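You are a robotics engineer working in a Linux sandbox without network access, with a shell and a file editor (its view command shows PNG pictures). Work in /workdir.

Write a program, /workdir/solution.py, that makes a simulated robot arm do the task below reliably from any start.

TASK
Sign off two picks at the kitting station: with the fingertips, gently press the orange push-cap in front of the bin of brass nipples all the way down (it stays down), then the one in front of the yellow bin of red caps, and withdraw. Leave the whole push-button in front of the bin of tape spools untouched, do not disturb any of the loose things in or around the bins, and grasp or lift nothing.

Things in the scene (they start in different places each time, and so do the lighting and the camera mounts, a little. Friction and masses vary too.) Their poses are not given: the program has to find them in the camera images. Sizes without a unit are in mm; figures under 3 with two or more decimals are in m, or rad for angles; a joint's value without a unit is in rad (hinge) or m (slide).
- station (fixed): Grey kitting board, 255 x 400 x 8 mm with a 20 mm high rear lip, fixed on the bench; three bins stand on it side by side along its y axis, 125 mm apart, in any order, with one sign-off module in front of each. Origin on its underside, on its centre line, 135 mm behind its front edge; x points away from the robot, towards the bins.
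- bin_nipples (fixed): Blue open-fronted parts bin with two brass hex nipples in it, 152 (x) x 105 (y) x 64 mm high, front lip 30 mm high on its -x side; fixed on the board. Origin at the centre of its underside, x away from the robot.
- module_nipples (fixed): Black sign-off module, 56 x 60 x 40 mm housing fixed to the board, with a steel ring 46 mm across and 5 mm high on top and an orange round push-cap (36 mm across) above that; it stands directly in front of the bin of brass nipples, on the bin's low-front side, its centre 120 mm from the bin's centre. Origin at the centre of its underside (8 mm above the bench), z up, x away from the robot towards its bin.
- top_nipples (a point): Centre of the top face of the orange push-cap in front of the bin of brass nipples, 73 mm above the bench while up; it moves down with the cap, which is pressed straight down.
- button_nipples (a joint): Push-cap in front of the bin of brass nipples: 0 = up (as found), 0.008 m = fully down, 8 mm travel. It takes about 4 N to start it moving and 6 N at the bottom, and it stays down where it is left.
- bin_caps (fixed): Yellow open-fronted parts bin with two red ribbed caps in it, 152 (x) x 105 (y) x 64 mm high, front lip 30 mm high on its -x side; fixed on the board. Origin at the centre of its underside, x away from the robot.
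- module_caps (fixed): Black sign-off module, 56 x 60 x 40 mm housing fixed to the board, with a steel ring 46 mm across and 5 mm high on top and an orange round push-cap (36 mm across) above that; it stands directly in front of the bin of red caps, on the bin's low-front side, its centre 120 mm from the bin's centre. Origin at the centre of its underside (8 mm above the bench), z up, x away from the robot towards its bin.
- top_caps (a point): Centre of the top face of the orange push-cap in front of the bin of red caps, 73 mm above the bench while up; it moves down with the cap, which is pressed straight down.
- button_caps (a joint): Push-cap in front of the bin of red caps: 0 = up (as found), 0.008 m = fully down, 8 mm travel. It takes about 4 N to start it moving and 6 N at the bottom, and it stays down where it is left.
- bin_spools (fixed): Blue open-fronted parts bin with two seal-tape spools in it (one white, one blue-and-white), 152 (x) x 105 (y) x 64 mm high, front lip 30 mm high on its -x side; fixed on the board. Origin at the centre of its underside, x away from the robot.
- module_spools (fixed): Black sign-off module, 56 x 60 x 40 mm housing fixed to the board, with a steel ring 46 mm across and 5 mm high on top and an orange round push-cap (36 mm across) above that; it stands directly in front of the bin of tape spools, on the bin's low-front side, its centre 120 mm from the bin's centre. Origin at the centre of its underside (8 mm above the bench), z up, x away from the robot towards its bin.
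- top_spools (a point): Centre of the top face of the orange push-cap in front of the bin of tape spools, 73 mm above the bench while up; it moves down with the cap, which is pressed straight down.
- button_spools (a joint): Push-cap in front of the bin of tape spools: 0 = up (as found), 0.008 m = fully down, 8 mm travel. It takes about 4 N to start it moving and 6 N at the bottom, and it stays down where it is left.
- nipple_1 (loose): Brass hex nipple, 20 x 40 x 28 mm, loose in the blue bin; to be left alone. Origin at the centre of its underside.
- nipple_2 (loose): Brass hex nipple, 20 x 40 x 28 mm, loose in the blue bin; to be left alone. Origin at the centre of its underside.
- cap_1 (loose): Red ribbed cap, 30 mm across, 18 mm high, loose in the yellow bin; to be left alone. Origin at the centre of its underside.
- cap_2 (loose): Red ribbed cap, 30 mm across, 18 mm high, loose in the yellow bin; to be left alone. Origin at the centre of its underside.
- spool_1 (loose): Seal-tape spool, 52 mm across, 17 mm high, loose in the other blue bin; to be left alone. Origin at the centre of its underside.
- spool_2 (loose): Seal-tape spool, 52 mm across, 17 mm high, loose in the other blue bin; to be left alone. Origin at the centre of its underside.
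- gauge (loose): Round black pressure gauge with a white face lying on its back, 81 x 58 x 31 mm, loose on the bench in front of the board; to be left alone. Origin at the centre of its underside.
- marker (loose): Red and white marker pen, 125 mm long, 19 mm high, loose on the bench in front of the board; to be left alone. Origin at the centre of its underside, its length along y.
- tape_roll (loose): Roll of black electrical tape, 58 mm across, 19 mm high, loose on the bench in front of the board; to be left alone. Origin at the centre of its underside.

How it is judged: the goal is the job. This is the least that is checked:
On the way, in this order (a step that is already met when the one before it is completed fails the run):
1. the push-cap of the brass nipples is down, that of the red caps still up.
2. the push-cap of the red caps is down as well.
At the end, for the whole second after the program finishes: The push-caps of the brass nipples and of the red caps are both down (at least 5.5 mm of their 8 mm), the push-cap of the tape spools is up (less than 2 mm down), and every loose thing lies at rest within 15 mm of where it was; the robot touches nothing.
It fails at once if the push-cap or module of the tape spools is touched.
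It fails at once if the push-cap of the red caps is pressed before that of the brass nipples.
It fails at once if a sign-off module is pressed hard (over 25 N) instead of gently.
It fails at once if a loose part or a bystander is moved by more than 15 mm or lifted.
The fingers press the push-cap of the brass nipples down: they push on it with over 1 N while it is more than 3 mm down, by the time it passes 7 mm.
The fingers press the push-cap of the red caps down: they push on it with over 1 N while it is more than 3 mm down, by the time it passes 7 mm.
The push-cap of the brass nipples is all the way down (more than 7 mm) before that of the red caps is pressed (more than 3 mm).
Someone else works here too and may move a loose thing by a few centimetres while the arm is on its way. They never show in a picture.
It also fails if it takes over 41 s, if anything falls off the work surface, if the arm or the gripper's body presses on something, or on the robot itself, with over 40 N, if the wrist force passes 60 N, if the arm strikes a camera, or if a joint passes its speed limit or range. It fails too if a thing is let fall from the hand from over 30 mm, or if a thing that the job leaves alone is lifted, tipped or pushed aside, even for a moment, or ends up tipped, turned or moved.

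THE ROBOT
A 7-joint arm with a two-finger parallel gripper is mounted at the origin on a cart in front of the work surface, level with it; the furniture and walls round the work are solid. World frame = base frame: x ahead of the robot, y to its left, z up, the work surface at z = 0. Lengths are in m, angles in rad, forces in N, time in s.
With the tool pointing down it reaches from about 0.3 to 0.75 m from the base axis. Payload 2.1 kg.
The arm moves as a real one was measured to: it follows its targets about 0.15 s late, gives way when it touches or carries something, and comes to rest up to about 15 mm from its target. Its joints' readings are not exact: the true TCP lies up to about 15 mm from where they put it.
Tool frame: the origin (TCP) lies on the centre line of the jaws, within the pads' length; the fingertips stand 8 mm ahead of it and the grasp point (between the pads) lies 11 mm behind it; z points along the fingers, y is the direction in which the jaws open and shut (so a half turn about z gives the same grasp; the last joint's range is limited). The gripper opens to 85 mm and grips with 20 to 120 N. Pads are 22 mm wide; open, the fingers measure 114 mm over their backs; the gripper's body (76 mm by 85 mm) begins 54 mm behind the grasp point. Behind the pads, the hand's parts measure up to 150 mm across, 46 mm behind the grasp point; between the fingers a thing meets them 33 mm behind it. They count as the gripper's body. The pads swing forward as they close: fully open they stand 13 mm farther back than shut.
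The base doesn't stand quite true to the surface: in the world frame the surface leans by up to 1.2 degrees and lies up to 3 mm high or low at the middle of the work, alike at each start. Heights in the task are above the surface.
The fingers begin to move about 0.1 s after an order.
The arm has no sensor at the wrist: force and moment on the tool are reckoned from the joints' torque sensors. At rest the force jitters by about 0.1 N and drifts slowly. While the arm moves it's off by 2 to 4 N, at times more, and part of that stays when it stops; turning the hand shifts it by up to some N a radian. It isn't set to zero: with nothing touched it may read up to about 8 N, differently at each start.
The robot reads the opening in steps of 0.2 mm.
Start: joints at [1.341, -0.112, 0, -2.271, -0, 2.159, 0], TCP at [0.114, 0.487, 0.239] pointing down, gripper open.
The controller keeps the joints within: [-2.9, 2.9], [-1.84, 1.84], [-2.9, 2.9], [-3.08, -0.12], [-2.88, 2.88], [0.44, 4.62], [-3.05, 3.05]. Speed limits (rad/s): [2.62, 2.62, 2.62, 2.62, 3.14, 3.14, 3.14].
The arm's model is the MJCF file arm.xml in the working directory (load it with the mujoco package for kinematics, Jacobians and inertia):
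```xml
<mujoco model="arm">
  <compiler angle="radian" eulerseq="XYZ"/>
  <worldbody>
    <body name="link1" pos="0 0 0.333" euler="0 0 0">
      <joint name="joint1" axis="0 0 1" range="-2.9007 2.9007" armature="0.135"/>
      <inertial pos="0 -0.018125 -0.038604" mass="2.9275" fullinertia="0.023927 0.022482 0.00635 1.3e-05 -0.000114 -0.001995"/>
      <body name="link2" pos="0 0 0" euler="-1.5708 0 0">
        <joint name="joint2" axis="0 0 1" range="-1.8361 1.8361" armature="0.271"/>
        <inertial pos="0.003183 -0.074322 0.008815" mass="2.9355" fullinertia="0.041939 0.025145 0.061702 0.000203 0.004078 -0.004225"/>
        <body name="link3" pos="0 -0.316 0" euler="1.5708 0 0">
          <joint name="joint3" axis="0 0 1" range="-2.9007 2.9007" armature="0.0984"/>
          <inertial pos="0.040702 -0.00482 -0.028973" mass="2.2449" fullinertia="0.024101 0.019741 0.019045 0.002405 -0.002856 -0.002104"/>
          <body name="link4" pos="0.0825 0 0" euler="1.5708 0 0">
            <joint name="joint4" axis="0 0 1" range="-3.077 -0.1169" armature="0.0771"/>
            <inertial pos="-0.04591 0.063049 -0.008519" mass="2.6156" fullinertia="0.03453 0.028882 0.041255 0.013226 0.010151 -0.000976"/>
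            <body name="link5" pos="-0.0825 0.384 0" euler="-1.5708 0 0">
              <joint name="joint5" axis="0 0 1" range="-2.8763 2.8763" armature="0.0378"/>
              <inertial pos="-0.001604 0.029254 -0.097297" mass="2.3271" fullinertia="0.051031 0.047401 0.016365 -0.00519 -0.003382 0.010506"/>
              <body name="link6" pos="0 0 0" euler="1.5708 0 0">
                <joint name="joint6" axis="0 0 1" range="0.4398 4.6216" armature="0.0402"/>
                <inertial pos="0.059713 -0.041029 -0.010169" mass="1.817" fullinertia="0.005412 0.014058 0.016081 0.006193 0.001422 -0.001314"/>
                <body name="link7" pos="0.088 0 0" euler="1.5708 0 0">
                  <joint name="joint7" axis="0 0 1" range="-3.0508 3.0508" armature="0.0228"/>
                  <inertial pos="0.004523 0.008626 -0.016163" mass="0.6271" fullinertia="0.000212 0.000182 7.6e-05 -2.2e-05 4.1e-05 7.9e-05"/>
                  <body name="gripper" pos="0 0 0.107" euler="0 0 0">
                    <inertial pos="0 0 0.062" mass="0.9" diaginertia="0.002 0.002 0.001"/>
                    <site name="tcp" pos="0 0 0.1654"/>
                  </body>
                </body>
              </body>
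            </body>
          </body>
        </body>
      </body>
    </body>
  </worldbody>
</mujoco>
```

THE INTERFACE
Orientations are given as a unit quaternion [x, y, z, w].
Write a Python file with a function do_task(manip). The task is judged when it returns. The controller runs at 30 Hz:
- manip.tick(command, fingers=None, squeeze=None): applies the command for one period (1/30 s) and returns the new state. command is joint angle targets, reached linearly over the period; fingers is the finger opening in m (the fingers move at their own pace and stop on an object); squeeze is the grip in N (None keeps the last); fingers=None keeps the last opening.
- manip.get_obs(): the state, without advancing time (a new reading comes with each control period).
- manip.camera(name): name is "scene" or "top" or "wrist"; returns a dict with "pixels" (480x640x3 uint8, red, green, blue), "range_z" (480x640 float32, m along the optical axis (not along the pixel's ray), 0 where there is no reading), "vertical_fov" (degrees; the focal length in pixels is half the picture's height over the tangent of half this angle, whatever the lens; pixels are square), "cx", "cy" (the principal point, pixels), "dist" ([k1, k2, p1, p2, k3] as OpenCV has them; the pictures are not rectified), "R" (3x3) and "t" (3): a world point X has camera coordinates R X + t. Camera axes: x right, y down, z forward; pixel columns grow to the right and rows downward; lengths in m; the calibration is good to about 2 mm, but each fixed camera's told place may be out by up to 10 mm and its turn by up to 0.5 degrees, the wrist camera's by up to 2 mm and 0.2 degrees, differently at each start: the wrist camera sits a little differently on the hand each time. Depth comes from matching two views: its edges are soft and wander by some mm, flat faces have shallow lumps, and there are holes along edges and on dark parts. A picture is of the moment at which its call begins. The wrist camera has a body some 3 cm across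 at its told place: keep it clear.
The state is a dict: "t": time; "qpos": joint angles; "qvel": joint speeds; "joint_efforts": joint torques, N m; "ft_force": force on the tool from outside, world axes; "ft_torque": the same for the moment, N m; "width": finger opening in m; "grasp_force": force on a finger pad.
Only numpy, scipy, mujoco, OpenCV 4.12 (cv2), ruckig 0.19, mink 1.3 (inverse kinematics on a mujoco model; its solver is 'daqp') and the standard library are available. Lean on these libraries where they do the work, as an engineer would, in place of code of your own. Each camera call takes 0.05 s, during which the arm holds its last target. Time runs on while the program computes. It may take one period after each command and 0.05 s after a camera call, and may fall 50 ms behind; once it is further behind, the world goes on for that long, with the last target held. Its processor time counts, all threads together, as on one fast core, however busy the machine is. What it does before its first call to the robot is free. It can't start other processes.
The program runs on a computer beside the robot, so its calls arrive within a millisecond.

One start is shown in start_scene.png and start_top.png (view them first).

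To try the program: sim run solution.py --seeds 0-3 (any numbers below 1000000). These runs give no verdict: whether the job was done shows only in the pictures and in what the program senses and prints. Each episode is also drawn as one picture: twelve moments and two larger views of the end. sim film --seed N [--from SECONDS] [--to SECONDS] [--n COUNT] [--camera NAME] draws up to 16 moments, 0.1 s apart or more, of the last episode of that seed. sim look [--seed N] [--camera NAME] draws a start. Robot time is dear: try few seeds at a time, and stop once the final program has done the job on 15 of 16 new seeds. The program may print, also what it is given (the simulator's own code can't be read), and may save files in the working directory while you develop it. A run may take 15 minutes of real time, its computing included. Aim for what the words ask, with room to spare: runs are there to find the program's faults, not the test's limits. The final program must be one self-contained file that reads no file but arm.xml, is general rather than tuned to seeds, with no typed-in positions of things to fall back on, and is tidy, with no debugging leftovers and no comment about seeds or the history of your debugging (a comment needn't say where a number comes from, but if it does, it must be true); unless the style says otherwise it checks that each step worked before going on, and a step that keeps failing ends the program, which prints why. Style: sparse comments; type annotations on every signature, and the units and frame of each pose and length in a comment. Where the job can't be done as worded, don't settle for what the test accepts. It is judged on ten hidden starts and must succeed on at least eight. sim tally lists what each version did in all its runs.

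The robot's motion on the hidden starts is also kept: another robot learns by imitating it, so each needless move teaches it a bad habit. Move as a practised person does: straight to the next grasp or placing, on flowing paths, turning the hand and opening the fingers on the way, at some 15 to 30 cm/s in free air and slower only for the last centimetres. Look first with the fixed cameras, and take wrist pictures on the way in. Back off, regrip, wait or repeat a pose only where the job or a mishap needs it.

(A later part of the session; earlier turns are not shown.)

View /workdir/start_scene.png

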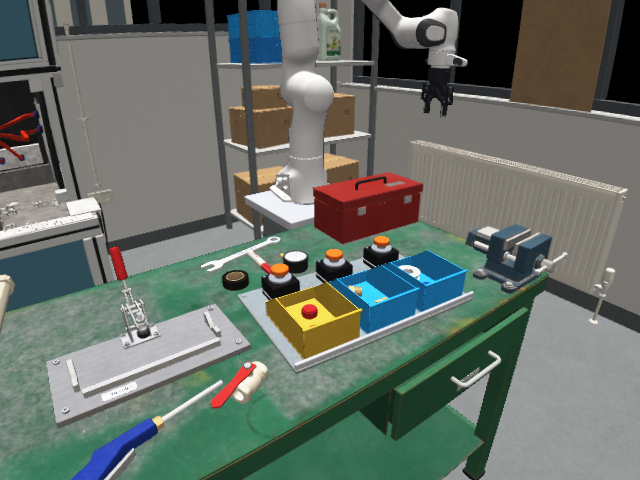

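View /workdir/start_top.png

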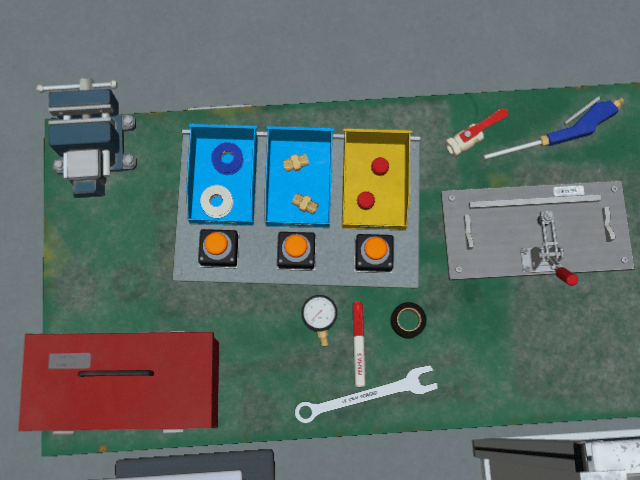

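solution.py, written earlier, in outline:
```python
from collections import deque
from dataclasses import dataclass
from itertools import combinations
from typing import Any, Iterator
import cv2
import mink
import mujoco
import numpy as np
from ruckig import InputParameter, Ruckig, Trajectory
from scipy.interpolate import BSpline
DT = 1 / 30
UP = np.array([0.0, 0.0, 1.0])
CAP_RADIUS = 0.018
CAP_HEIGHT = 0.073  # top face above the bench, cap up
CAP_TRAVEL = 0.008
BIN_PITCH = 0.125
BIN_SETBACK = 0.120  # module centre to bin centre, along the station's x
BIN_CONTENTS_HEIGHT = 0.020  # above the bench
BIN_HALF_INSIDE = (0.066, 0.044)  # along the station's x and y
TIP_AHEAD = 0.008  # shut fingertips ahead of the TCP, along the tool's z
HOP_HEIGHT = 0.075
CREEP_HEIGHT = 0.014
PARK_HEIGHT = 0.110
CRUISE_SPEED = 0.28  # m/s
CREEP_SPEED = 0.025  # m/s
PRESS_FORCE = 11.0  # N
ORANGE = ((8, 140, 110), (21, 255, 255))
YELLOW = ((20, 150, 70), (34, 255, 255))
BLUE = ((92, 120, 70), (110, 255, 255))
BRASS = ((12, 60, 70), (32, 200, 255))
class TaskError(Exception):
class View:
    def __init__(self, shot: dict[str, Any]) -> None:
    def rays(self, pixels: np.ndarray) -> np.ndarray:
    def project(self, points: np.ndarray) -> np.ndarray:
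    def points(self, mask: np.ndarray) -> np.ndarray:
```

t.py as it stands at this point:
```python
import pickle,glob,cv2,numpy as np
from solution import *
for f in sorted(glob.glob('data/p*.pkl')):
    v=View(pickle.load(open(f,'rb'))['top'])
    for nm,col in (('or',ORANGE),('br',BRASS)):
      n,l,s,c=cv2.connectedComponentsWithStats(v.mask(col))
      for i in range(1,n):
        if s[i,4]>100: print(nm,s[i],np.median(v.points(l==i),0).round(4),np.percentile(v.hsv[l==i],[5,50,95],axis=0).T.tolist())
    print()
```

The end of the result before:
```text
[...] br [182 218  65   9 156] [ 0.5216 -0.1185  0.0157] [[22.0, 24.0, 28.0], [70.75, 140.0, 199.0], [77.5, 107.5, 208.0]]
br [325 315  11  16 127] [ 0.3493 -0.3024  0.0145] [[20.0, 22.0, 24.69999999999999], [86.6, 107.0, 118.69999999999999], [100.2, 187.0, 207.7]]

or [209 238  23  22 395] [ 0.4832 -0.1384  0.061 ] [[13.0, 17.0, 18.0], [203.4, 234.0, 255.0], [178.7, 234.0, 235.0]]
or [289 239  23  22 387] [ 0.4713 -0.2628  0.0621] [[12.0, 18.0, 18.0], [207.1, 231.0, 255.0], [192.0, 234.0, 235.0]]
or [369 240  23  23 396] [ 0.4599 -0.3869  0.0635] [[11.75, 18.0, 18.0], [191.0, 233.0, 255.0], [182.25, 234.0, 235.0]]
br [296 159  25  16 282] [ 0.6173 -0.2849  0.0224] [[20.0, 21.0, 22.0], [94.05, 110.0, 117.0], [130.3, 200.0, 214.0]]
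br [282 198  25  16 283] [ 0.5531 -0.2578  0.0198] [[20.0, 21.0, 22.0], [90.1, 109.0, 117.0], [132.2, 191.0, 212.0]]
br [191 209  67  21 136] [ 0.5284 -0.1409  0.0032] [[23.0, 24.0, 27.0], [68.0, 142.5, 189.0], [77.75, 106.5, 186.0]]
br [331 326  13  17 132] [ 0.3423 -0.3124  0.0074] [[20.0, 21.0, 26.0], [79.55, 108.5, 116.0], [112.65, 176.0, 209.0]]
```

```bash
cd /workdir; sed -i 's/^ORANGE = .*/ORANGE = ((7, 150, 110), (24, 255, 255))/; s/^YELLOW = .*/YELLOW = ((18, 150, 70), (34, 255, 255))/' solution.py; cat >> solution.py <<'E'


@dataclass
class Button:
    name: str
    top: np.ndarray  # m, world: centre of the cap's top face while up


def orange_discs(view: View) -> list[np.ndarray]:
    """Centres (m, world) of the orange blobs that have a push-cap's size and height."""
    count, labels, stats, _ = cv2.connectedComponentsWithStats(view.mask(ORANGE))
    centres = []
    for label in range(1, count):
        if not 100 < stats[label, cv2.CC_STAT_AREA] < 2000:
            continue
        points = view.points(labels == label)
        if len(points) < 30:
            continue
        centre = np.median(points, axis=0)
        pixel_size = (view.R @ centre + view.t)[2] / view.focal
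        radius = np.sqrt(stats[label, cv2.CC_STAT_AREA] / np.pi) * pixel_size
        if abs(radius - CAP_RADIUS) < 0.005 and abs(centre[2] - CAP_HEIGHT) < 0.03:
            centres.append(centre)
    return centres


def find_cap_row(view: View) -> np.ndarray:
    """The three cap tops (m, world), in order of rising y."""
    def misfit(row: tuple) -> float:
        gaps = np.linalg.norm([row[1] - row[0], row[2] - row[1], (row[2] - row[0]) / 2], axis=1)
        return np.abs(gaps - BIN_PITCH).max()

    rows = combinations(sorted(orange_discs(view), key=lambda centre: centre[1]), 3)
    row = min(rows, key=misfit, default=None)
    if row is None or misfit(row) > 0.012:
        raise TaskError("no row of three orange push-caps in the top picture")
    return np.array(row)


def find_buttons(view: View) -> tuple[Button, Button]:
    """The buttons of the nipples and of the red caps, told by the bins behind them."""
    row = find_cap_row(view)
    along = (row[2] - row[0]) * [1, 1, 0]
    along /= np.linalg.norm(along)
    back = np.cross(along, UP)
    half_x, half_y = BIN_HALF_INSIDE
    corners = np.array([i * half_x * back + j * half_y * along
                        for i, j in ((-1, -1), (-1, 1), (1, 1), (1, -1))])
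    masks = [view.mask(colour) for colour in (YELLOW, BLUE, BRASS)]
    shares = []
    for top in row:
        middle = top + BIN_SETBACK * back + (BIN_CONTENTS_HEIGHT - CAP_HEIGHT) * UP
        inside = np.zeros(view.depth.shape, np.uint8)
        cv2.fillConvexPoly(inside, np.round(view.project(middle + corners)).astype(np.int32), 1)
        shares.append([cv2.mean(mask, inside)[0] / 255 for mask in masks])
    yellow, blue, brass = np.transpose(shares)
    caps = int(np.argmax(yellow))
    spools, nipples = sorted(set(range(3)) - {caps}, key=lambda index: brass[index])
    if yellow[caps] < 0.3 or min(blue[spools], blue[nipples]) < 0.2:
        raise TaskError("the bins are not one yellow and two blue")
    if brass[nipples] < max(0.03, 2 * brass[spools]):
        raise TaskError("cannot tell which blue bin holds the brass nipples")
    return Button("brass nipples", row[nipples]), Button("red caps", row[caps])


def locate_cap(view: View, guess: np.ndarray) -> np.ndarray | None:
    """Centre (m, world) of the cap's top face near guess in a wrist picture, if in plain view."""
    mask = view.mask(ORANGE)
    window = np.zeros_like(mask)
    radius = 0.045 * view.focal / np.linalg.norm(guess - view.origin)
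    cv2.circle(window, np.round(view.project(guess[None])[0]).astype(int).tolist(), int(radius), 255, -1)
    points = view.points(mask & window)
    points = points[np.abs(points[:, 2] - guess[2]) < 0.022]
    if len(points) < 300:
        return None
    height = np.median(points[:, 2])
    face = points[np.abs(points[:, 2] - height) < 0.003]
    centre, radius = cv2.minEnclosingCircle((1000 * face[:, :2]).astype(np.float32))
    if abs(radius / 1000 - CAP_RADIUS) > 0.004:
        return None
    return np.append(np.divide(centre, 1000), height)


class Arm:
    """Steers the fingertips with the tool pointing down, trimming out the tracking error."""

    LAG_TICKS = 5
    TRIM_RATE = 2.5  # 1/s
    TRIM_LIMIT = 0.025  # m

    def __init__(self, manip: Any) -> None:
        self.manip = manip
        self.state = manip.get_obs()
        model = mujoco.MjModel.from_xml_path("arm.xml")
        self.commanded = mink.Configuration(model, self.state["qpos"])
        self.measured = mink.Configuration(model, self.state["qpos"])
        self.hand_task = mink.FrameTask("tcp", "site", position_cost=1.0, orientation_cost=1.0)
        self.posture_task = mink.PostureTask(model, cost=1e-2)
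        self.posture_task.set_target(self.state["qpos"])
        self.limits = [mink.ConfigurationLimit(model)]
        tool_x = self.commanded.get_transform_frame_to_world("tcp", "site").rotation().as_matrix()[:, 0]
        self.heading = float(np.arctan2(tool_x[1], tool_x[0]))  # rad, tool x about world z
        self.aim = self.tip()  # m, world: where the fingertips are meant to be
        self.past_aims = deque([self.aim] * self.LAG_TICKS, self.LAG_TICKS)
        self.trim = np.zeros(3)  # m, world: added to the aim

    def tip(self) -> np.ndarray:
        """Measured place of the shut fingertips (m, world)."""
        self.measured.update(self.state["qpos"])
        return self.measured.get_transform_frame_to_world("tcp", "site").apply(TIP_AHEAD * UP)

    def step(self, aim: np.ndarray, trim_axes: tuple = (1, 1, 1)) -> None:
        """Send the shut fingertips towards aim (m, world) for one period."""
        self.aim = aim
        self.trim += self.TRIM_RATE * DT * (self.past_aims[0] - self.tip()) * trim_axes
        self.trim = np.clip(self.trim, -self.TRIM_LIMIT, self.TRIM_LIMIT)
        self.past_aims.append(aim)
        rotation = mink.SO3.from_z_radians(self.heading) @ mink.SO3.from_x_radians(np.pi)
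        self.hand_task.set_target(mink.SE3.from_rotation_and_translation(rotation, aim + self.trim + TIP_AHEAD * UP))
        for _ in range(2):
            velocity = mink.solve_ik(self.commanded, [self.hand_task, self.posture_task], DT, "daqp", limits=self.limits)
            self.commanded.integrate_inplace(velocity, DT)
        self.state = self.manip.tick(self.commanded.q, fingers=0.0, squeeze=40.0)

    def look(self) -> View:
        view = View(self.manip.camera("wrist"))
        return view


def sweep(knots: list[np.ndarray], end_speed: float) -> Iterator[tuple[np.ndarray, float]]:
    """Per period, the point (m, world) on the spline with these control points and the share covered."""
    degree = min(3, len(knots) - 1)
    breaks = np.r_[[0] * degree, np.linspace(0, 1, len(knots) - degree + 1), [1] * degree]
    curve = BSpline(breaks, np.array(knots), degree)
    grid = np.linspace(0, 1, 400)
    lengths = np.r_[0, np.cumsum(np.linalg.norm(np.diff(curve(grid), axis=0), axis=1))]
    order = InputParameter(1)
    order.target_position, order.target_velocity = [lengths[-1]], [end_speed]
    order.max_velocity, order.max_acceleration, order.max_jerk = [CRUISE_SPEED], [0.45], [2.5]
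    profile = Trajectory(1)
    Ruckig(1).calculate(order, profile)
    for time in np.linspace(0, profile.duration, int(np.ceil(profile.duration / DT)) + 1)[1:]:
        covered = profile.at_time(time)[0][0]
        yield curve(np.interp(covered, lengths, grid)), covered / lengths[-1]


def do_task(manip: Any) -> None:
    arm = Arm(manip)
    first, second = find_buttons(View(manip.camera("top")))
    middle = first.top + second.top
    h0, h1 = arm.heading, np.arctan2(middle[1], middle[0])
    for b in (first, second):
        s = arm.aim
        if b is first:
            over = b.top + 0.15 * UP
            knots = [s, (s + over) / 2 + [0.04, 0.02, 0.01], over, b.top + 0.07 * UP, b.top + CREEP_HEIGHT * UP]
        else:
            knots = [s, s + .04*UP, s + .1 * UP, b.top + .09 * UP, b.top + .05*UP, b.top + CREEP_HEIGHT * UP]
        shift = np.zeros(3); want = np.zeros(3); g = b.top.copy()
        marks = [.25, .18, .13, .09, .06] if b is first else [.2,.13,.09,.06]
        for p, share in sweep(knots, CREEP_SPEED):
            if b is first:
                u = min(1, share / .9); arm.heading = h0 + (h1 - h0) * u * u * (3 - 2 * u)
            shift += 0.2 * (want - shift)
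            arm.step(p + shift)
            if marks and np.linalg.norm(arm.tip() - b.top) < marks[0]:
                marks.pop(0)
                c = locate_cap(arm.look(), b.top)
                print(round(arm.state['t'], 2), (arm.tip() - b.top).round(3), None if c is None else (1000*(c - g)).round(1))
                if c is not None:
                    want = c - g; b.top = c
        f0 = None
        for i in range(150):
            f = arm.state['ft_force'][2]
            if i == 6: f0 = f
            load = 0 if f0 is None else f - f0
            v = CREEP_SPEED * np.clip((PRESS_FORCE + 2 - load) / (PRESS_FORCE + 2), -1, 1)
            shift += 0.2 * (want - shift)
            arm.step(arm.aim - v * DT * UP, (1, 1, 0) if load < 2 else (0, 0, 0))
            if load > PRESS_FORCE: break
        for i in range(8): arm.step(arm.aim, (0, 0, 0))
        print('cap', b.top)
    for p, _ in sweep([arm.aim, b.top + PARK_HEIGHT * UP], 0): arm.step(p)
    for i in range(8): arm.step(p)
    print(locate_cap(arm.look(), b.top) - b.top)
E
cat > wrap.py <<'E'


_do = do_task
def do_task(manip):
    import pickle, time
    L = {'ticks': [], 'cams': []}
    class M:
        def get_obs(s): return manip.get_obs()
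        def tick(s, c, **k):
            o = manip.tick(c, **k); L['ticks'].append((np.array(c), o)); return o
        def camera(s, n):
            o = manip.get_obs(); c = manip.camera(n); L['cams'].append((n, o, c)); return c
    try: _do(M())
    finally: pickle.dump(L, open(f"data/r{time.time():.3f}.pkl", "wb"))
E
cat > a.py <<'E'
import pickle,glob,sys,numpy as np,mujoco,cv2
m=mujoco.MjModel.from_xml_path('arm.xml');d=mujoco.MjData(m)
def fk(q):
    d.qpos[:]=q;mujoco.mj_kinematics(m,d);return d.site_xpos[0]+.008*d.site_xmat[0].reshape(3,3)[:,2]
if __name__=='__main__':
  L=pickle.load(open(sorted(glob.glob('data/r*.pkl'))[int(sys.argv[1])],'rb'))
  np.set_printoptions(suppress=True,linewidth=200)
  for i,(c,o) in enumerate(L['ticks']):
    p=fk(o['qpos'])
    if i%int(sys.argv[2])==0: print(f"{o['t']:.2f}",(1000*fk(c)).round(1),(1000*p).round(1),o['ft_force'].round(1),round(o['width'],3))
  ims=[c['pixels'][...,::-1] for n,o,c in L['cams'] if n=='wrist']
  while len(ims)%3: ims.append(ims[0]*0)
  cv2.imwrite('pics/w.png',np.vstack([np.hstack(ims[i:i+3]) for i in range(0,len(ims),3)]))
E
cat > t.py <<'E'
import pickle,glob
from solution import *
for f in sorted(glob.glob('data/p*.pkl')):
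    print(find_buttons(View(pickle.load(open(f,'rb'))['top'])))
E
python3 t.py && cat solution.py wrap.py > dbg.py && sim run dbg.py --seeds 0 && python3 a.py -1 2
```

```text
(Button(name='brass nipples', top=array([ 0.47210278, -0.36017001,  0.07460328])), Button(name='red caps', top=array([ 0.474433  , -0.23500679,  0.07435881])))
(Button(name='brass nipples', top=array([ 0.48488434, -0.23412296,  0.07898999])), Button(name='red caps', top=array([ 0.47028396, -0.35797506,  0.08083405])))
(Button(name='brass nipples', top=array([ 0.49859427, -0.3616356 ,  0.0768989 ])), Button(name='red caps', top=array([ 0.49186821, -0.23750057,  0.07592305])))
(Button(name='brass nipples', top=array([ 0.48934235, -0.09121155,  0.06542988])), Button(name='red caps', top=array([ 0.4730204 , -0.34053569,  0.06488448])))
(Button(name='brass nipples', top=array([ 0.48926879, -0.36998247,  0.0666046 ])), Button(name='red caps', top=array([ 0.47704334, -0.12045987,  0.06522569])))
(Button(name='brass nipples', top=array([ 0.47131266, -0.26276952,  0.06208002])), Button(name='red caps', top=array([ 0.48297247, -0.13840136,  0.06106402])))
seed 0: ran (13.42 s)
  peaks (forces smoothed over 0.04 s; joint_speed as a share of its limit): {'wrist_N': 15.0, 'joint_speed': 0.41}
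  printed:
    3.22 [-0.068  0.189  0.145] [ 5.9 -4.3  8.7]
    3.63 [-0.035  0.108  0.134] [ 5.1 -8.1  7.9]
    3.88 [-0.013  0.05   0.118] [ 5.5 -9.   7.5]
    4.07 [-0.006  0.02   0.087] [ 5.  -8.8  7.2]
    4.25 [-0.003  0.005  0.055] [ 4.8 -8.2  6.8]
    cap [ 0.50367447 -0.36979565  0.08354025]
    6.73 [ 0.013 -0.133 -0.001] None
    7.75 [ 0.025 -0.087  0.093] [ 5.1 -8.   4.4]
    7.93 [ 0.001 -0.015  0.088] [ 5.4 -7.3  5.3]
    8.25 [-0.018  0.005  0.054] None
    cap [ 0.49772186 -0.24481757  0.0812726 ]
    [ 0.00040808 -0.00045842 -0.00751374]
seed 0 drawn, picture: /workdir/pics/film_7_0.png
1 run
0.08 [113.9 486.8 229.9] [113.9 486.8 229.9] [ 2.5  2.6 -4.4] 0.085
0.15 [114.1 486.4 229.9] [113.9 486.8 229.9] [ 2.5  2.7 -4.5] 0.085
0.22 [114.8 485.2 229.9] [113.9 486.8 229.8] [ 2.3  2.6 -4.5] 0.078
0.28 [116.4 482.3 230. ] [113.8 486.7 229.6] [ 2.3  2.  -4.6] 0.069
0.35 [119.1 477.7 230.1] [113.8 486.5 229.3] [ 1.8  1.9 -4.1] 0.059
0.42 [122.9 471.2 230.4] [114.1 485.6 228.5] [ 1.8  1.9 -4.2] 0.049
0.48 [127.8 462.7 230.8] [115.9 483.5 227. ] [ 1.2  3.4 -6.6] 0.039
0.55 [133.9 451.9 231.6] [119.5 479.4 225.4] [ 0.7  3.6 -5.7] 0.028
0.62 [140.8 439.2 232.7] [125.  473.1 224.4] [ 1.7  3.7 -6. ] 0.018
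0.68 [148.5 424.4 233.9] [132.2 464.3 224.2] [ 0.2  5.3 -6.8] 0.007
0.75 [156.8 408.  235.2] [140.8 453.3 225. ] [ 2.1  5.1 -6. ] 0.0
0.82 [165.3 390.4 236.4] [150.  440.  226.4] [ 2.   5.2 -4.2] 0.0
0.88 [173.6 372.5 237.4] [159.5 424.3 228.2] [ 1.3  3.2 -5. ] 0.0
0.95 [181.7 354.7 238.1] [168.8 406.5 230. ] [ 2.3  3.1 -5. ] 0.0
1.02 [189.8 337.3 238.5] [177.8 387.7 231.8] [ 2.8  3.4 -5.2] 0.0
1.08 [197.8 320.3 238.7] [186.2 368.7 233.2] [ 2.2  2.8 -5.5] 0.0
1.15 [205.8 303.7 238.6] [194.1 350.1 234.3] [ 3.5  2.4 -5.6] 0.0
1.22 [214.  287.5 238.4] [201.7 332.1 234.9] [ 5.   2.8 -5.7] 0.0
1.28 [222.4 271.4 238.2] [209.3 314.7 235.2] [ 2.3  2.9 -4.1] 0.0
1.35 [230.9 255.5 237.9] [217.2 297.8 235.1] [ 3.2  1.6 -5.4] 0.0
1.42 [239.4 239.7 237.7] [225.3 281.3 234.9] [ 3.3  3.8 -5.8] 0.0
1.48 [248.  223.8 237.5] [233.8 265.  234.7] [ 3.5  2.1 -6.2] 0.0
1.55 [256.5 207.8 237.3] [242.4 248.8 234.5] [ 4.2  2.7 -6. ] 0.0
1.62 [265.  191.8 237.2] [251.1 232.6 234.4] [ 6.1  1.6 -5.1] 0.0
1.68 [273.4 175.7 237. ] [259.8 216.3 234.4] [ 4.2  2.1 -5. ] 0.0
1.75 [281.6 159.5 236.9] [268.4 200.  234.4] [ 5.8  2.9 -7.2] 0.0
1.82 [289.8 143.2 236.7] [276.8 183.7 234.5] [ 6.9  1.3 -5.6] 0.0
1.88 [297.9 126.9 236.5] [285.  167.2 234.6] [ 6.2  1.4 -6.3] 0.0
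1.95 [305.9 110.5 236.2] [293.2 150.7 234.7] [ 7.2  2.6 -6.1] 0.0
2.02 [313.9  94.1 235.8] [301.2 134.  234.7] [ 5.4  1.5 -5.5] 0.0
2.08 [321.8  77.6 235.4] [308.6 117.1 234.3] [ 6.9  0.4 -5.2] 0.0
2.15 [329.7  61.1 235.1] [314.7  99.9 233.1] [ 7.3  1.  -5.8] 0.0
2.22 [338.   44.7 234.8] [320.2  82.8 232.2] [ 5.2 -0.9 -6.9] 0.0
2.28 [346.6  28.2 234.6] [325.8  66.  232.3] [ 7.8  1.4 -5.6] 0.0
2.35 [355.4  11.8 234.3] [331.9  49.5 233.3] [ 8.4 -3.  -7.4] 0.0
2.42 [364.4  -4.8 233.6] [338.4  33.  234.7] [ 7.8 -2.  -4.8] 0.0
2.48 [373.4 -21.5 232.6] [345.6  16.7 235.8] [ 8.4 -3.5 -7.1] 0.0
2.55 [382.4 -38.4 231.2] [353.8   0.7 236.3] [ 9.  -3.1 -4.8] 0.0
2.62 [391.1 -55.4 229.7] [362.5 -15.4 235.8] [ 8.8 -2.6 -4.6] 0.0
2.68 [399.5 -72.7 228.1] [371.3 -31.6 234.5] [ 7.9 -4.6 -5.9] 0.0
2.75 [407.5 -90.1 226.5] [380.2 -48.3 232.7] [ 8.2 -4.6 -4.5] 0.0
2.82 [ 415.2 -107.5  225.1] [388.9 -65.7 230.7] [ 8.5 -4.6 -4. ] 0.0
2.88 [ 422.4 -125.   223.6] [397.2 -83.9 228.6] [ 9.9 -4.7 -5.3] 0.0
2.95 [ 429.4 -142.2  222.2] [ 404.9 -102.6  226.8] [ 9.  -5.2 -3.7] 0.0
3.02 [ 436.1 -159.3  220.8] [ 412.1 -120.9  225.1] [ 8.9 -6.4 -6.4] 0.0
3.08 [ 442.6 -176.2  219.2] [ 418.7 -138.3  223.8] [ 9.1 -6.1 -5.7] 0.0
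3.15 [ 449.  -193.1  217.4] [ 424.9 -155.5  222.6] [ 8.3 -7.3 -6.1] 0.0
3.22 [ 455.4 -210.1  215.3] [ 430.6 -172.5  221.3] [ 8.4 -6.9 -4. ] 0.0
3.33 [ 463.5 -227.6  216. ] [ 440.  -200.5  218.6] [ 8.3 -9.4 -5.1] 0.0
3.40 [ 470.7 -243.9  215.2] [ 444.4 -212.4  217. ] [ 6.  -7.5 -5.4] 0.0
3.47 [ 477.6 -260.9  213.1] [ 450.4 -222.6  216.8] [ 5.7 -5.3 -4.2] 0.0
3.53 [ 484.4 -278.9  209.9] [ 457.8 -234.6  217.7] [ 7.3 -5.9 -6.3] 0.0
3.60 [ 491.  -297.4  205.1] [ 465.6 -249.6  218.9] [ 7.2 -9.  -6.5] 0.0
3.72 [ 496.9 -316.6  198.1] [ 478.4 -282.8  218.7] [ 7.9 -9.8 -5.6] 0.0
3.78 [ 501.5 -332.6  188.7] [ 483.8 -300.7  214.6] [  7.7 -10.8  -3.3] 0.0
3.85 [ 505.7 -346.6  177. ] [ 488.4 -313.8  207.3] [  6.4 -10.1  -3. ] 0.0
3.97 [ 509.1 -358.3  163.1] [ 495.6 -334.7  189.3] [ 7.5 -8.9 -5. ] 0.0
4.03 [ 510.9 -365.1  149.7] [ 497.5 -346.1  177. ] [ 7.5 -9.  -5. ] 0.0
4.15 [ 512.  -368.9  137.2] [ 499.7 -359.1  155.4] [ 7.9 -8.1 -4.8] 0.0
4.22 [ 512.5 -370.3  127.5] [ 500.7 -363.8  143.9] [ 9.3 -9.5 -5.9] 0.0
4.33 [ 512.8 -370.9  119.3] [ 502.9 -367.4  128.2] [ 6.5 -9.4 -7.2] 0.0
4.40 [ 512.9 -371.1  113.3] [ 503.8 -367.8  121.3] [  6.6 -10.   -7.4] 0.0
4.47 [ 512.8 -371.3  108.6] [ 504.6 -367.9  116.4] [ 8.5 -9.8 -4.8] 0.0
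4.53 [ 512.6 -371.6  105. ] [ 505.2 -367.8  112.3] [  7.7 -10.   -4. ] 0.0
4.60 [ 512.3 -371.9  102.3] [ 505.6 -367.9  108.6] [ 7.3 -9.4 -4.7] 0.0
4.67 [ 512.  -372.2  100. ] [ 505.6 -368.3  105.3] [ 6.3 -9.  -6. ] 0.0
4.73 [ 511.7 -372.5   98.3] [ 505.4 -369.   102.3] [ 7. -9. -5.] 0.0
4.80 [ 511.4 -372.6   96.7] [ 505.1 -369.6   99.9] [ 6.7 -9.2 -5.9] 0.0
4.87 [ 511.2 -372.6   95. ] [ 504.9 -370.1   98. ] [  6.8 -10.1  -5.8] 0.0
4.93 [ 511.  -372.6   93.3] [ 504.8 -370.3   96.6] [ 7.3 -8.7 -6.2] 0.0
5.00 [ 510.9 -372.5   91.7] [ 504.9 -370.3   95.3] [ 6.4 -9.3 -6.4] 0.0
5.07 [ 510.7 -372.4   90. ] [ 505.  -370.3   94. ] [ 7.3 -9.6 -5.5] 0.0
5.13 [ 510.4 -372.3   88.4] [ 505.1 -370.2   92.6] [ 6.9 -9.8 -5.4] 0.0
5.20 [ 510.2 -372.2   86.9] [ 505.1 -370.2   91. ] [  6.  -10.4  -4.6] 0.0
5.27 [ 510.  -372.2   85.4] [ 505.1 -370.2   89.4] [  6.9 -10.4  -4.3] 0.0
5.33 [ 509.7 -372.1   83.8] [ 505.  -370.4   87.7] [ 6.9 -9.1 -6.2] 0.0
5.40 [ 509.5 -372.    82.2] [ 505.  -370.5   86.1] [ 7.3 -9.2 -5.3] 0.0
5.47 [ 509.3 -371.9   80.6] [ 504.9 -370.6   84.6] [ 7.1 -9.6 -4.8] 0.0
5.53 [ 509.1 -371.8   79.1] [ 504.9 -370.7   83.1] [ 7.3 -9.6 -1.8] -0.0
5.60 [ 509.1 -371.8   77.9] [ 504.9 -370.6   82.7] [ 6.4 -9.3 -1.8] 0.0
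5.67 [ 509.1 -371.8   76.8] [ 504.9 -370.6   82.6] [ 6.6 -9.4 -1.3] 0.0
5.73 [ 509.1 -371.8   75.7] [ 504.9 -370.6   82.4] [ 6.9 -9.9 -1. ] 0.0
5.80 [ 509.1 -371.8   74.6] [ 504.9 -370.6   82. ] [ 6.5 -9.1 -1.3] 0.0
5.87 [ 509.1 -371.8   73.5] [ 504.9 -370.6   81.3] [ 7.2 -8.8 -0.8] 0.0
5.93 [ 509.1 -371.8   72.5] [ 504.9 -370.6   80.4] [ 7.1 -9.5 -1. ] 0.0
6.00 [ 509.1 -371.8   71.5] [ 504.9 -370.6   79.4] [ 7.2 -8.9 -0.6] 0.0
6.07 [ 509.1 -371.8   70.5] [ 504.9 -370.6   78.5] [ 6.9 -8.4 -0.5] 0.0
6.13 [ 509.1 -371.8   69.5] [ 504.9 -370.6   77.6] [ 6.4 -8.5 -1.2] 0.0
6.20 [ 509.1 -371.8   68.4] [ 504.9 -370.7   76.7] [ 7.3 -8.4 -0.4] 0.0
6.27 [ 509.1 -371.8   67.5] [ 504.9 -370.7   75.9] [ 6.9 -8.8 -0.9] 0.0
6.33 [ 509.1 -371.8   66.5] [ 504.9 -370.7   75.1] [ 7.1 -8.   0.1] 0.0
6.40 [ 509.1 -371.8   65.8] [ 505.  -370.7   75. ] [ 5.9 -6.7  5.8] 0.0
6.47 [ 509.1 -371.8   65.8] [ 505.  -370.7   75. ] [ 5.2 -6.6  4.3] 0.0
6.53 [ 509.1 -371.8   65.8] [ 505.  -370.7   75. ] [ 5.4 -6.7  5.5] -0.0
6.60 [ 509.1 -371.8   65.8] [ 505.  -370.7   75. ] [ 5.2 -6.6  4.9] 0.0
6.67 [ 509.1 -371.8   65.8] [ 505.  -370.7   75. ] [ 5.2 -6.4  5.4] 0.0
6.73 [ 509.  -371.7   64.8] [ 505.  -370.7   75. ] [ 5.2 -6.3  5. ] 0.0
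6.85 [ 508.8 -371.6   63.2] [ 504.9 -370.7   74.9] [ 5.2 -6.3  5.8] 0.0
6.92 [ 508.6 -371.4   62.8] [ 504.9 -370.7   74.9] [ 4.9 -6.2  7.2] 0.0
6.98 [ 508.4 -371.3   64.2] [ 504.9 -370.7   74.9] [ 4.5 -5.9  8.4] 0.0
7.05 [ 508.2 -371.1   67.6] [ 504.9 -370.7   74.9] [ 4.3 -6.   8.4] 0.0
7.12 [ 508.  -370.9   73.3] [ 505.  -370.7   74.9] [ 4.3 -6.1  7.1] 0.0
7.18 [ 507.8 -370.5   81.7] [ 505.  -370.7   75.1] [ 4.3 -6.6  2.9] 0.0
7.25 [ 507.5 -369.7   92.9] [ 505.1 -370.8   75.4] [ 6.3 -7.3 -4.6] 0.0
7.32 [ 507.1 -367.9  107.2] [ 505.6 -371.    76.5] [ 8.1 -9.  -7.6] 0.0
7.38 [ 506.3 -363.5  124.4] [ 507.4 -372.2   81.4] [ 8.2 -9.6 -8.1] 0.0
7.45 [ 504.8 -353.8  142.1] [ 510.9 -374.2   92.1] [  8.6 -11.6  -9.3] 0.0
7.52 [ 502.1 -337.7  156. ] [ 514.  -373.5  108.2] [ 8.3 -9.6 -6.9] 0.0
7.58 [ 498.7 -318.3  164.9] [ 516.5 -367.8  128.2] [  8.9 -11.4  -6.8] 0.0
7.65 [ 494.6 -297.5  169.4] [ 518.2 -355.5  148.4] [  8.9 -12.4  -3.4] 0.0
7.72 [ 490.1 -276.4  169.5] [ 518.  -336.4  163.8] [  9.1 -10.9  -3.6] 0.0
7.83 [ 486.6 -258.1  166.2] [ 510.2 -293.   173.2] [ 8.9 -7.8 -2.1] 0.0
7.90 [ 485.  -247.4  158.7] [ 502.1 -269.5  170.6] [ 8.6 -5.8 -4.7] 0.0
8.02 [ 484.5 -242.   146.9] [ 490.9 -246.7  160.8] [ 8.2 -7.5 -4. ] 0.0
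8.08 [ 485.9 -242.5  135.2] [ 486.3 -240.8  153.3] [ 8.2 -6.5 -5.4] 0.0
8.15 [ 488.1 -244.   124.8] [ 482.6 -239.5  146.1] [ 7.5 -8.8 -5. ] 0.0
8.22 [ 490.7 -245.2  115.6] [ 480.3 -239.7  138.8] [ 6.  -9.  -4.3] 0.0
8.33 [ 493.6 -246.1  107.5] [ 481.7 -239.7  124.9] [  7.6 -10.7  -2.4] 0.0
8.40 [ 496.2 -247.   102.1] [ 483.2 -240.5  116.5] [ 6.1 -8.3 -5.3] 0.0
8.47 [ 498.6 -247.7   98.4] [ 484.5 -241.3  109. ] [ 8.3 -9.5 -5.8] 0.0
8.53 [ 500.7 -248.2   95.9] [ 486.5 -242.2  103.1] [ 8.4 -8.  -6.2] 0.0
8.60 [ 502.5 -248.6   94.1] [ 489.1 -243.5   98.7] [  7.8 -10.1  -6.5] 0.0
8.67 [ 503.8 -248.8   92.5] [ 491.7 -244.7   95.9] [ 6.3 -9.2 -5.9] 0.0
8.73 [ 504.7 -248.7   90.8] [ 494.2 -245.8   94. ] [ 8.1 -9.1 -5.5] 0.0
8.80 [ 505.1 -248.5   89.1] [ 496.1 -246.4   92.6] [ 8.1 -9.1 -5.5] 0.0
8.87 [ 505.3 -248.2   87.5] [ 497.4 -246.5   91.2] [ 7.6 -8.7 -5. ] 0.0
8.93 [ 505.4 -247.9   86. ] [ 498.  -246.2   89.8] [ 7.1 -9.2 -5. ] 0.0
9.00 [ 505.3 -247.7   84.4] [ 498.1 -245.8   88.2] [  6.7 -10.2  -4.4] 0.0
9.07 [ 505.2 -247.5   82.9] [ 498.2 -245.5   86.7] [  5.8 -11.1  -5. ] 0.0
9.13 [ 505.1 -247.4   81.3] [ 498.3 -245.3   85.2] [  6.1 -10.1  -5.2] 0.0
9.20 [ 505.  -247.3   79.8] [ 498.4 -245.1   83.8] [  7.  -10.3  -4.3] 0.0
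9.27 [ 504.9 -247.3   78.3] [ 498.4 -245.1   82.4] [ 6.6 -9.5 -3.3] 0.0
9.33 [ 504.9 -247.3   76.9] [ 498.4 -245.1   81. ] [ 6.3 -8.6  0.1] 0.0
9.40 [ 504.9 -247.3   76. ] [ 498.4 -245.1   80.5] [ 6.7 -8.9 -0.6] 0.0
9.47 [ 504.9 -247.3   75. ] [ 498.4 -245.1   80.4] [ 6.7 -9.3 -0.7] 0.0
9.53 [ 504.9 -247.3   74. ] [ 498.4 -245.1   80.1] [ 7.  -9.5 -0.8] 0.0
9.60 [ 504.9 -247.3   73. ] [ 498.4 -245.1   79.8] [ 6.2 -9.7 -0.3] 0.0
9.67 [ 504.9 -247.3   72.1] [ 498.4 -245.1   79.2] [  5.7 -10.6   0.2] 0.0
9.73 [ 504.9 -247.3   71.2] [ 498.4 -245.1   78.4] [  6.3 -10.7  -0.1] 0.0
9.80 [ 504.9 -247.3   70.3] [ 498.4 -245.1   77.5] [  6.2 -10.8   0.4] 0.0
9.87 [ 504.9 -247.3   69.4] [ 498.4 -245.1   76.6] [  6.2 -10.3   0.8] 0.0
9.93 [ 504.9 -247.3   68.7] [ 498.4 -245.1   75.7] [  5.7 -10.9   2.3] 0.0
10.00 [ 504.9 -247.3   68.1] [ 498.4 -245.1   75. ] [  5.4 -11.5   1.8] 0.0
10.07 [ 504.9 -247.3   67.4] [ 498.4 -245.1   74.3] [  5.3 -10.6   1.8] 0.0
10.13 [ 504.9 -247.3   66.7] [ 498.4 -245.1   73.8] [ 6.1 -9.6  2.2] 0.0
10.20 [ 504.9 -247.3   66.1] [ 498.4 -245.1   73.3] [  5.7 -10.    1.9] 0.0
10.27 [ 504.9 -247.3   65.7] [ 498.5 -245.2   73.1] [ 4.5 -9.4  6. ] 0.0
10.33 [ 504.9 -247.3   65.7] [ 498.5 -245.2   73.1] [ 4.3 -9.3  5.6] 0.0
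10.40 [ 504.9 -247.3   65.7] [ 498.5 -245.2   73.1] [ 4.1 -9.1  6.4] 0.0
10.47 [ 504.9 -247.3   65.7] [ 498.5 -245.2   73.1] [ 4.1 -9.   6.1] 0.0
10.53 [ 504.9 -247.3   65.7] [ 498.5 -245.2   73.1] [ 3.9 -9.   6.2] 0.0
10.60 [ 504.8 -247.2   64.6] [ 498.5 -245.2   73.1] [ 4.  -9.   6.3] 0.0
10.67 [ 504.6 -247.1   64.3] [ 498.5 -245.2   73.1] [ 3.9 -9.2  7. ] 0.0
10.73 [ 504.5 -247.1   65.3] [ 498.5 -245.2   73.1] [ 3.5 -8.8  8.3] 0.0
10.80 [ 504.3 -247.    68.3] [ 498.5 -245.2   73. ] [ 3.3 -8.7  8.7] 0.0
10.87 [ 504.2 -246.9   73.5] [ 498.5 -245.2   73.1] [ 3.  -8.6  8.3] 0.0
10.93 [ 504.1 -246.9   81. ] [ 498.6 -245.2   73.2] [ 2.8 -9.2  4. ] 0.0
11.00 [ 503.9 -246.8   91.2] [ 498.7 -245.3   73.5] [ 6.  -9.4 -3.4] 0.0
11.07 [ 503.7 -246.7  104.2] [ 500.4 -246.    75.1] [ 6.5 -9.6 -6.4] 0.0
11.13 [ 503.1 -246.4  119.3] [ 504.2 -248.4   80.3] [ 6.1 -9.6 -6.8] 0.0
11.20 [ 501.8 -245.7  135.4] [ 508.5 -251.8   90.2] [ 6.9 -8.9 -8.2] 0.0
11.27 [ 499.9 -244.5  151.3] [ 511.4 -253.7  104.1] [ 5.8 -9.3 -6.7] 0.0
11.33 [ 497.5 -243.   165.9] [ 512.8 -254.   121.2] [ 7.  -9.5 -6.6] 0.0
11.40 [ 495.  -241.5  178. ] [ 512.7 -252.8  139.6] [ 8.5 -9.4 -5.4] 0.0
11.47 [ 492.6 -240.3  187.2] [ 510.9 -250.5  157.2] [ 7.  -9.2 -5.8] 0.0
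11.53 [ 490.5 -239.4  193.5] [ 508.  -248.1  172.6] [ 8.1 -8.  -2.7] 0.0
11.60 [ 489. -239.  197.] [ 504.7 -246.1  185. ] [ 6.9 -9.  -2.5] 0.0
11.67 [ 488.  -238.8  197.9] [ 501.3 -244.7  193.5] [ 7.9 -9.3 -4.5] 0.0
11.73 [ 487.5 -238.9  197.1] [ 498.  -243.5  197.8] [ 9.1 -9.9 -4.1] 0.0
11.80 [ 487.6 -239.2  195.7] [ 495.2 -242.6  198.7] [ 9.2 -8.9 -4.9] 0.0
11.87 [ 488.1 -239.6  194.4] [ 492.8 -241.5  197.1] [ 7.9 -8.9 -6.6] 0.0
11.93 [ 489.  -240.2  193.5] [ 490.9 -240.5  195. ] [ 9.9 -8.5 -5.5] 0.0
12.00 [ 490.2 -240.9  192.9] [ 489.7 -239.8  193.6] [ 8.9 -9.4 -6.4] 0.0
12.07 [ 491.5 -241.8  192.6] [ 489.4 -239.8  192.9] [  9.1 -10.   -6.1] 0.0
```

View /workdir/pics/w.png

View /workdir/pics/film_7_0.png

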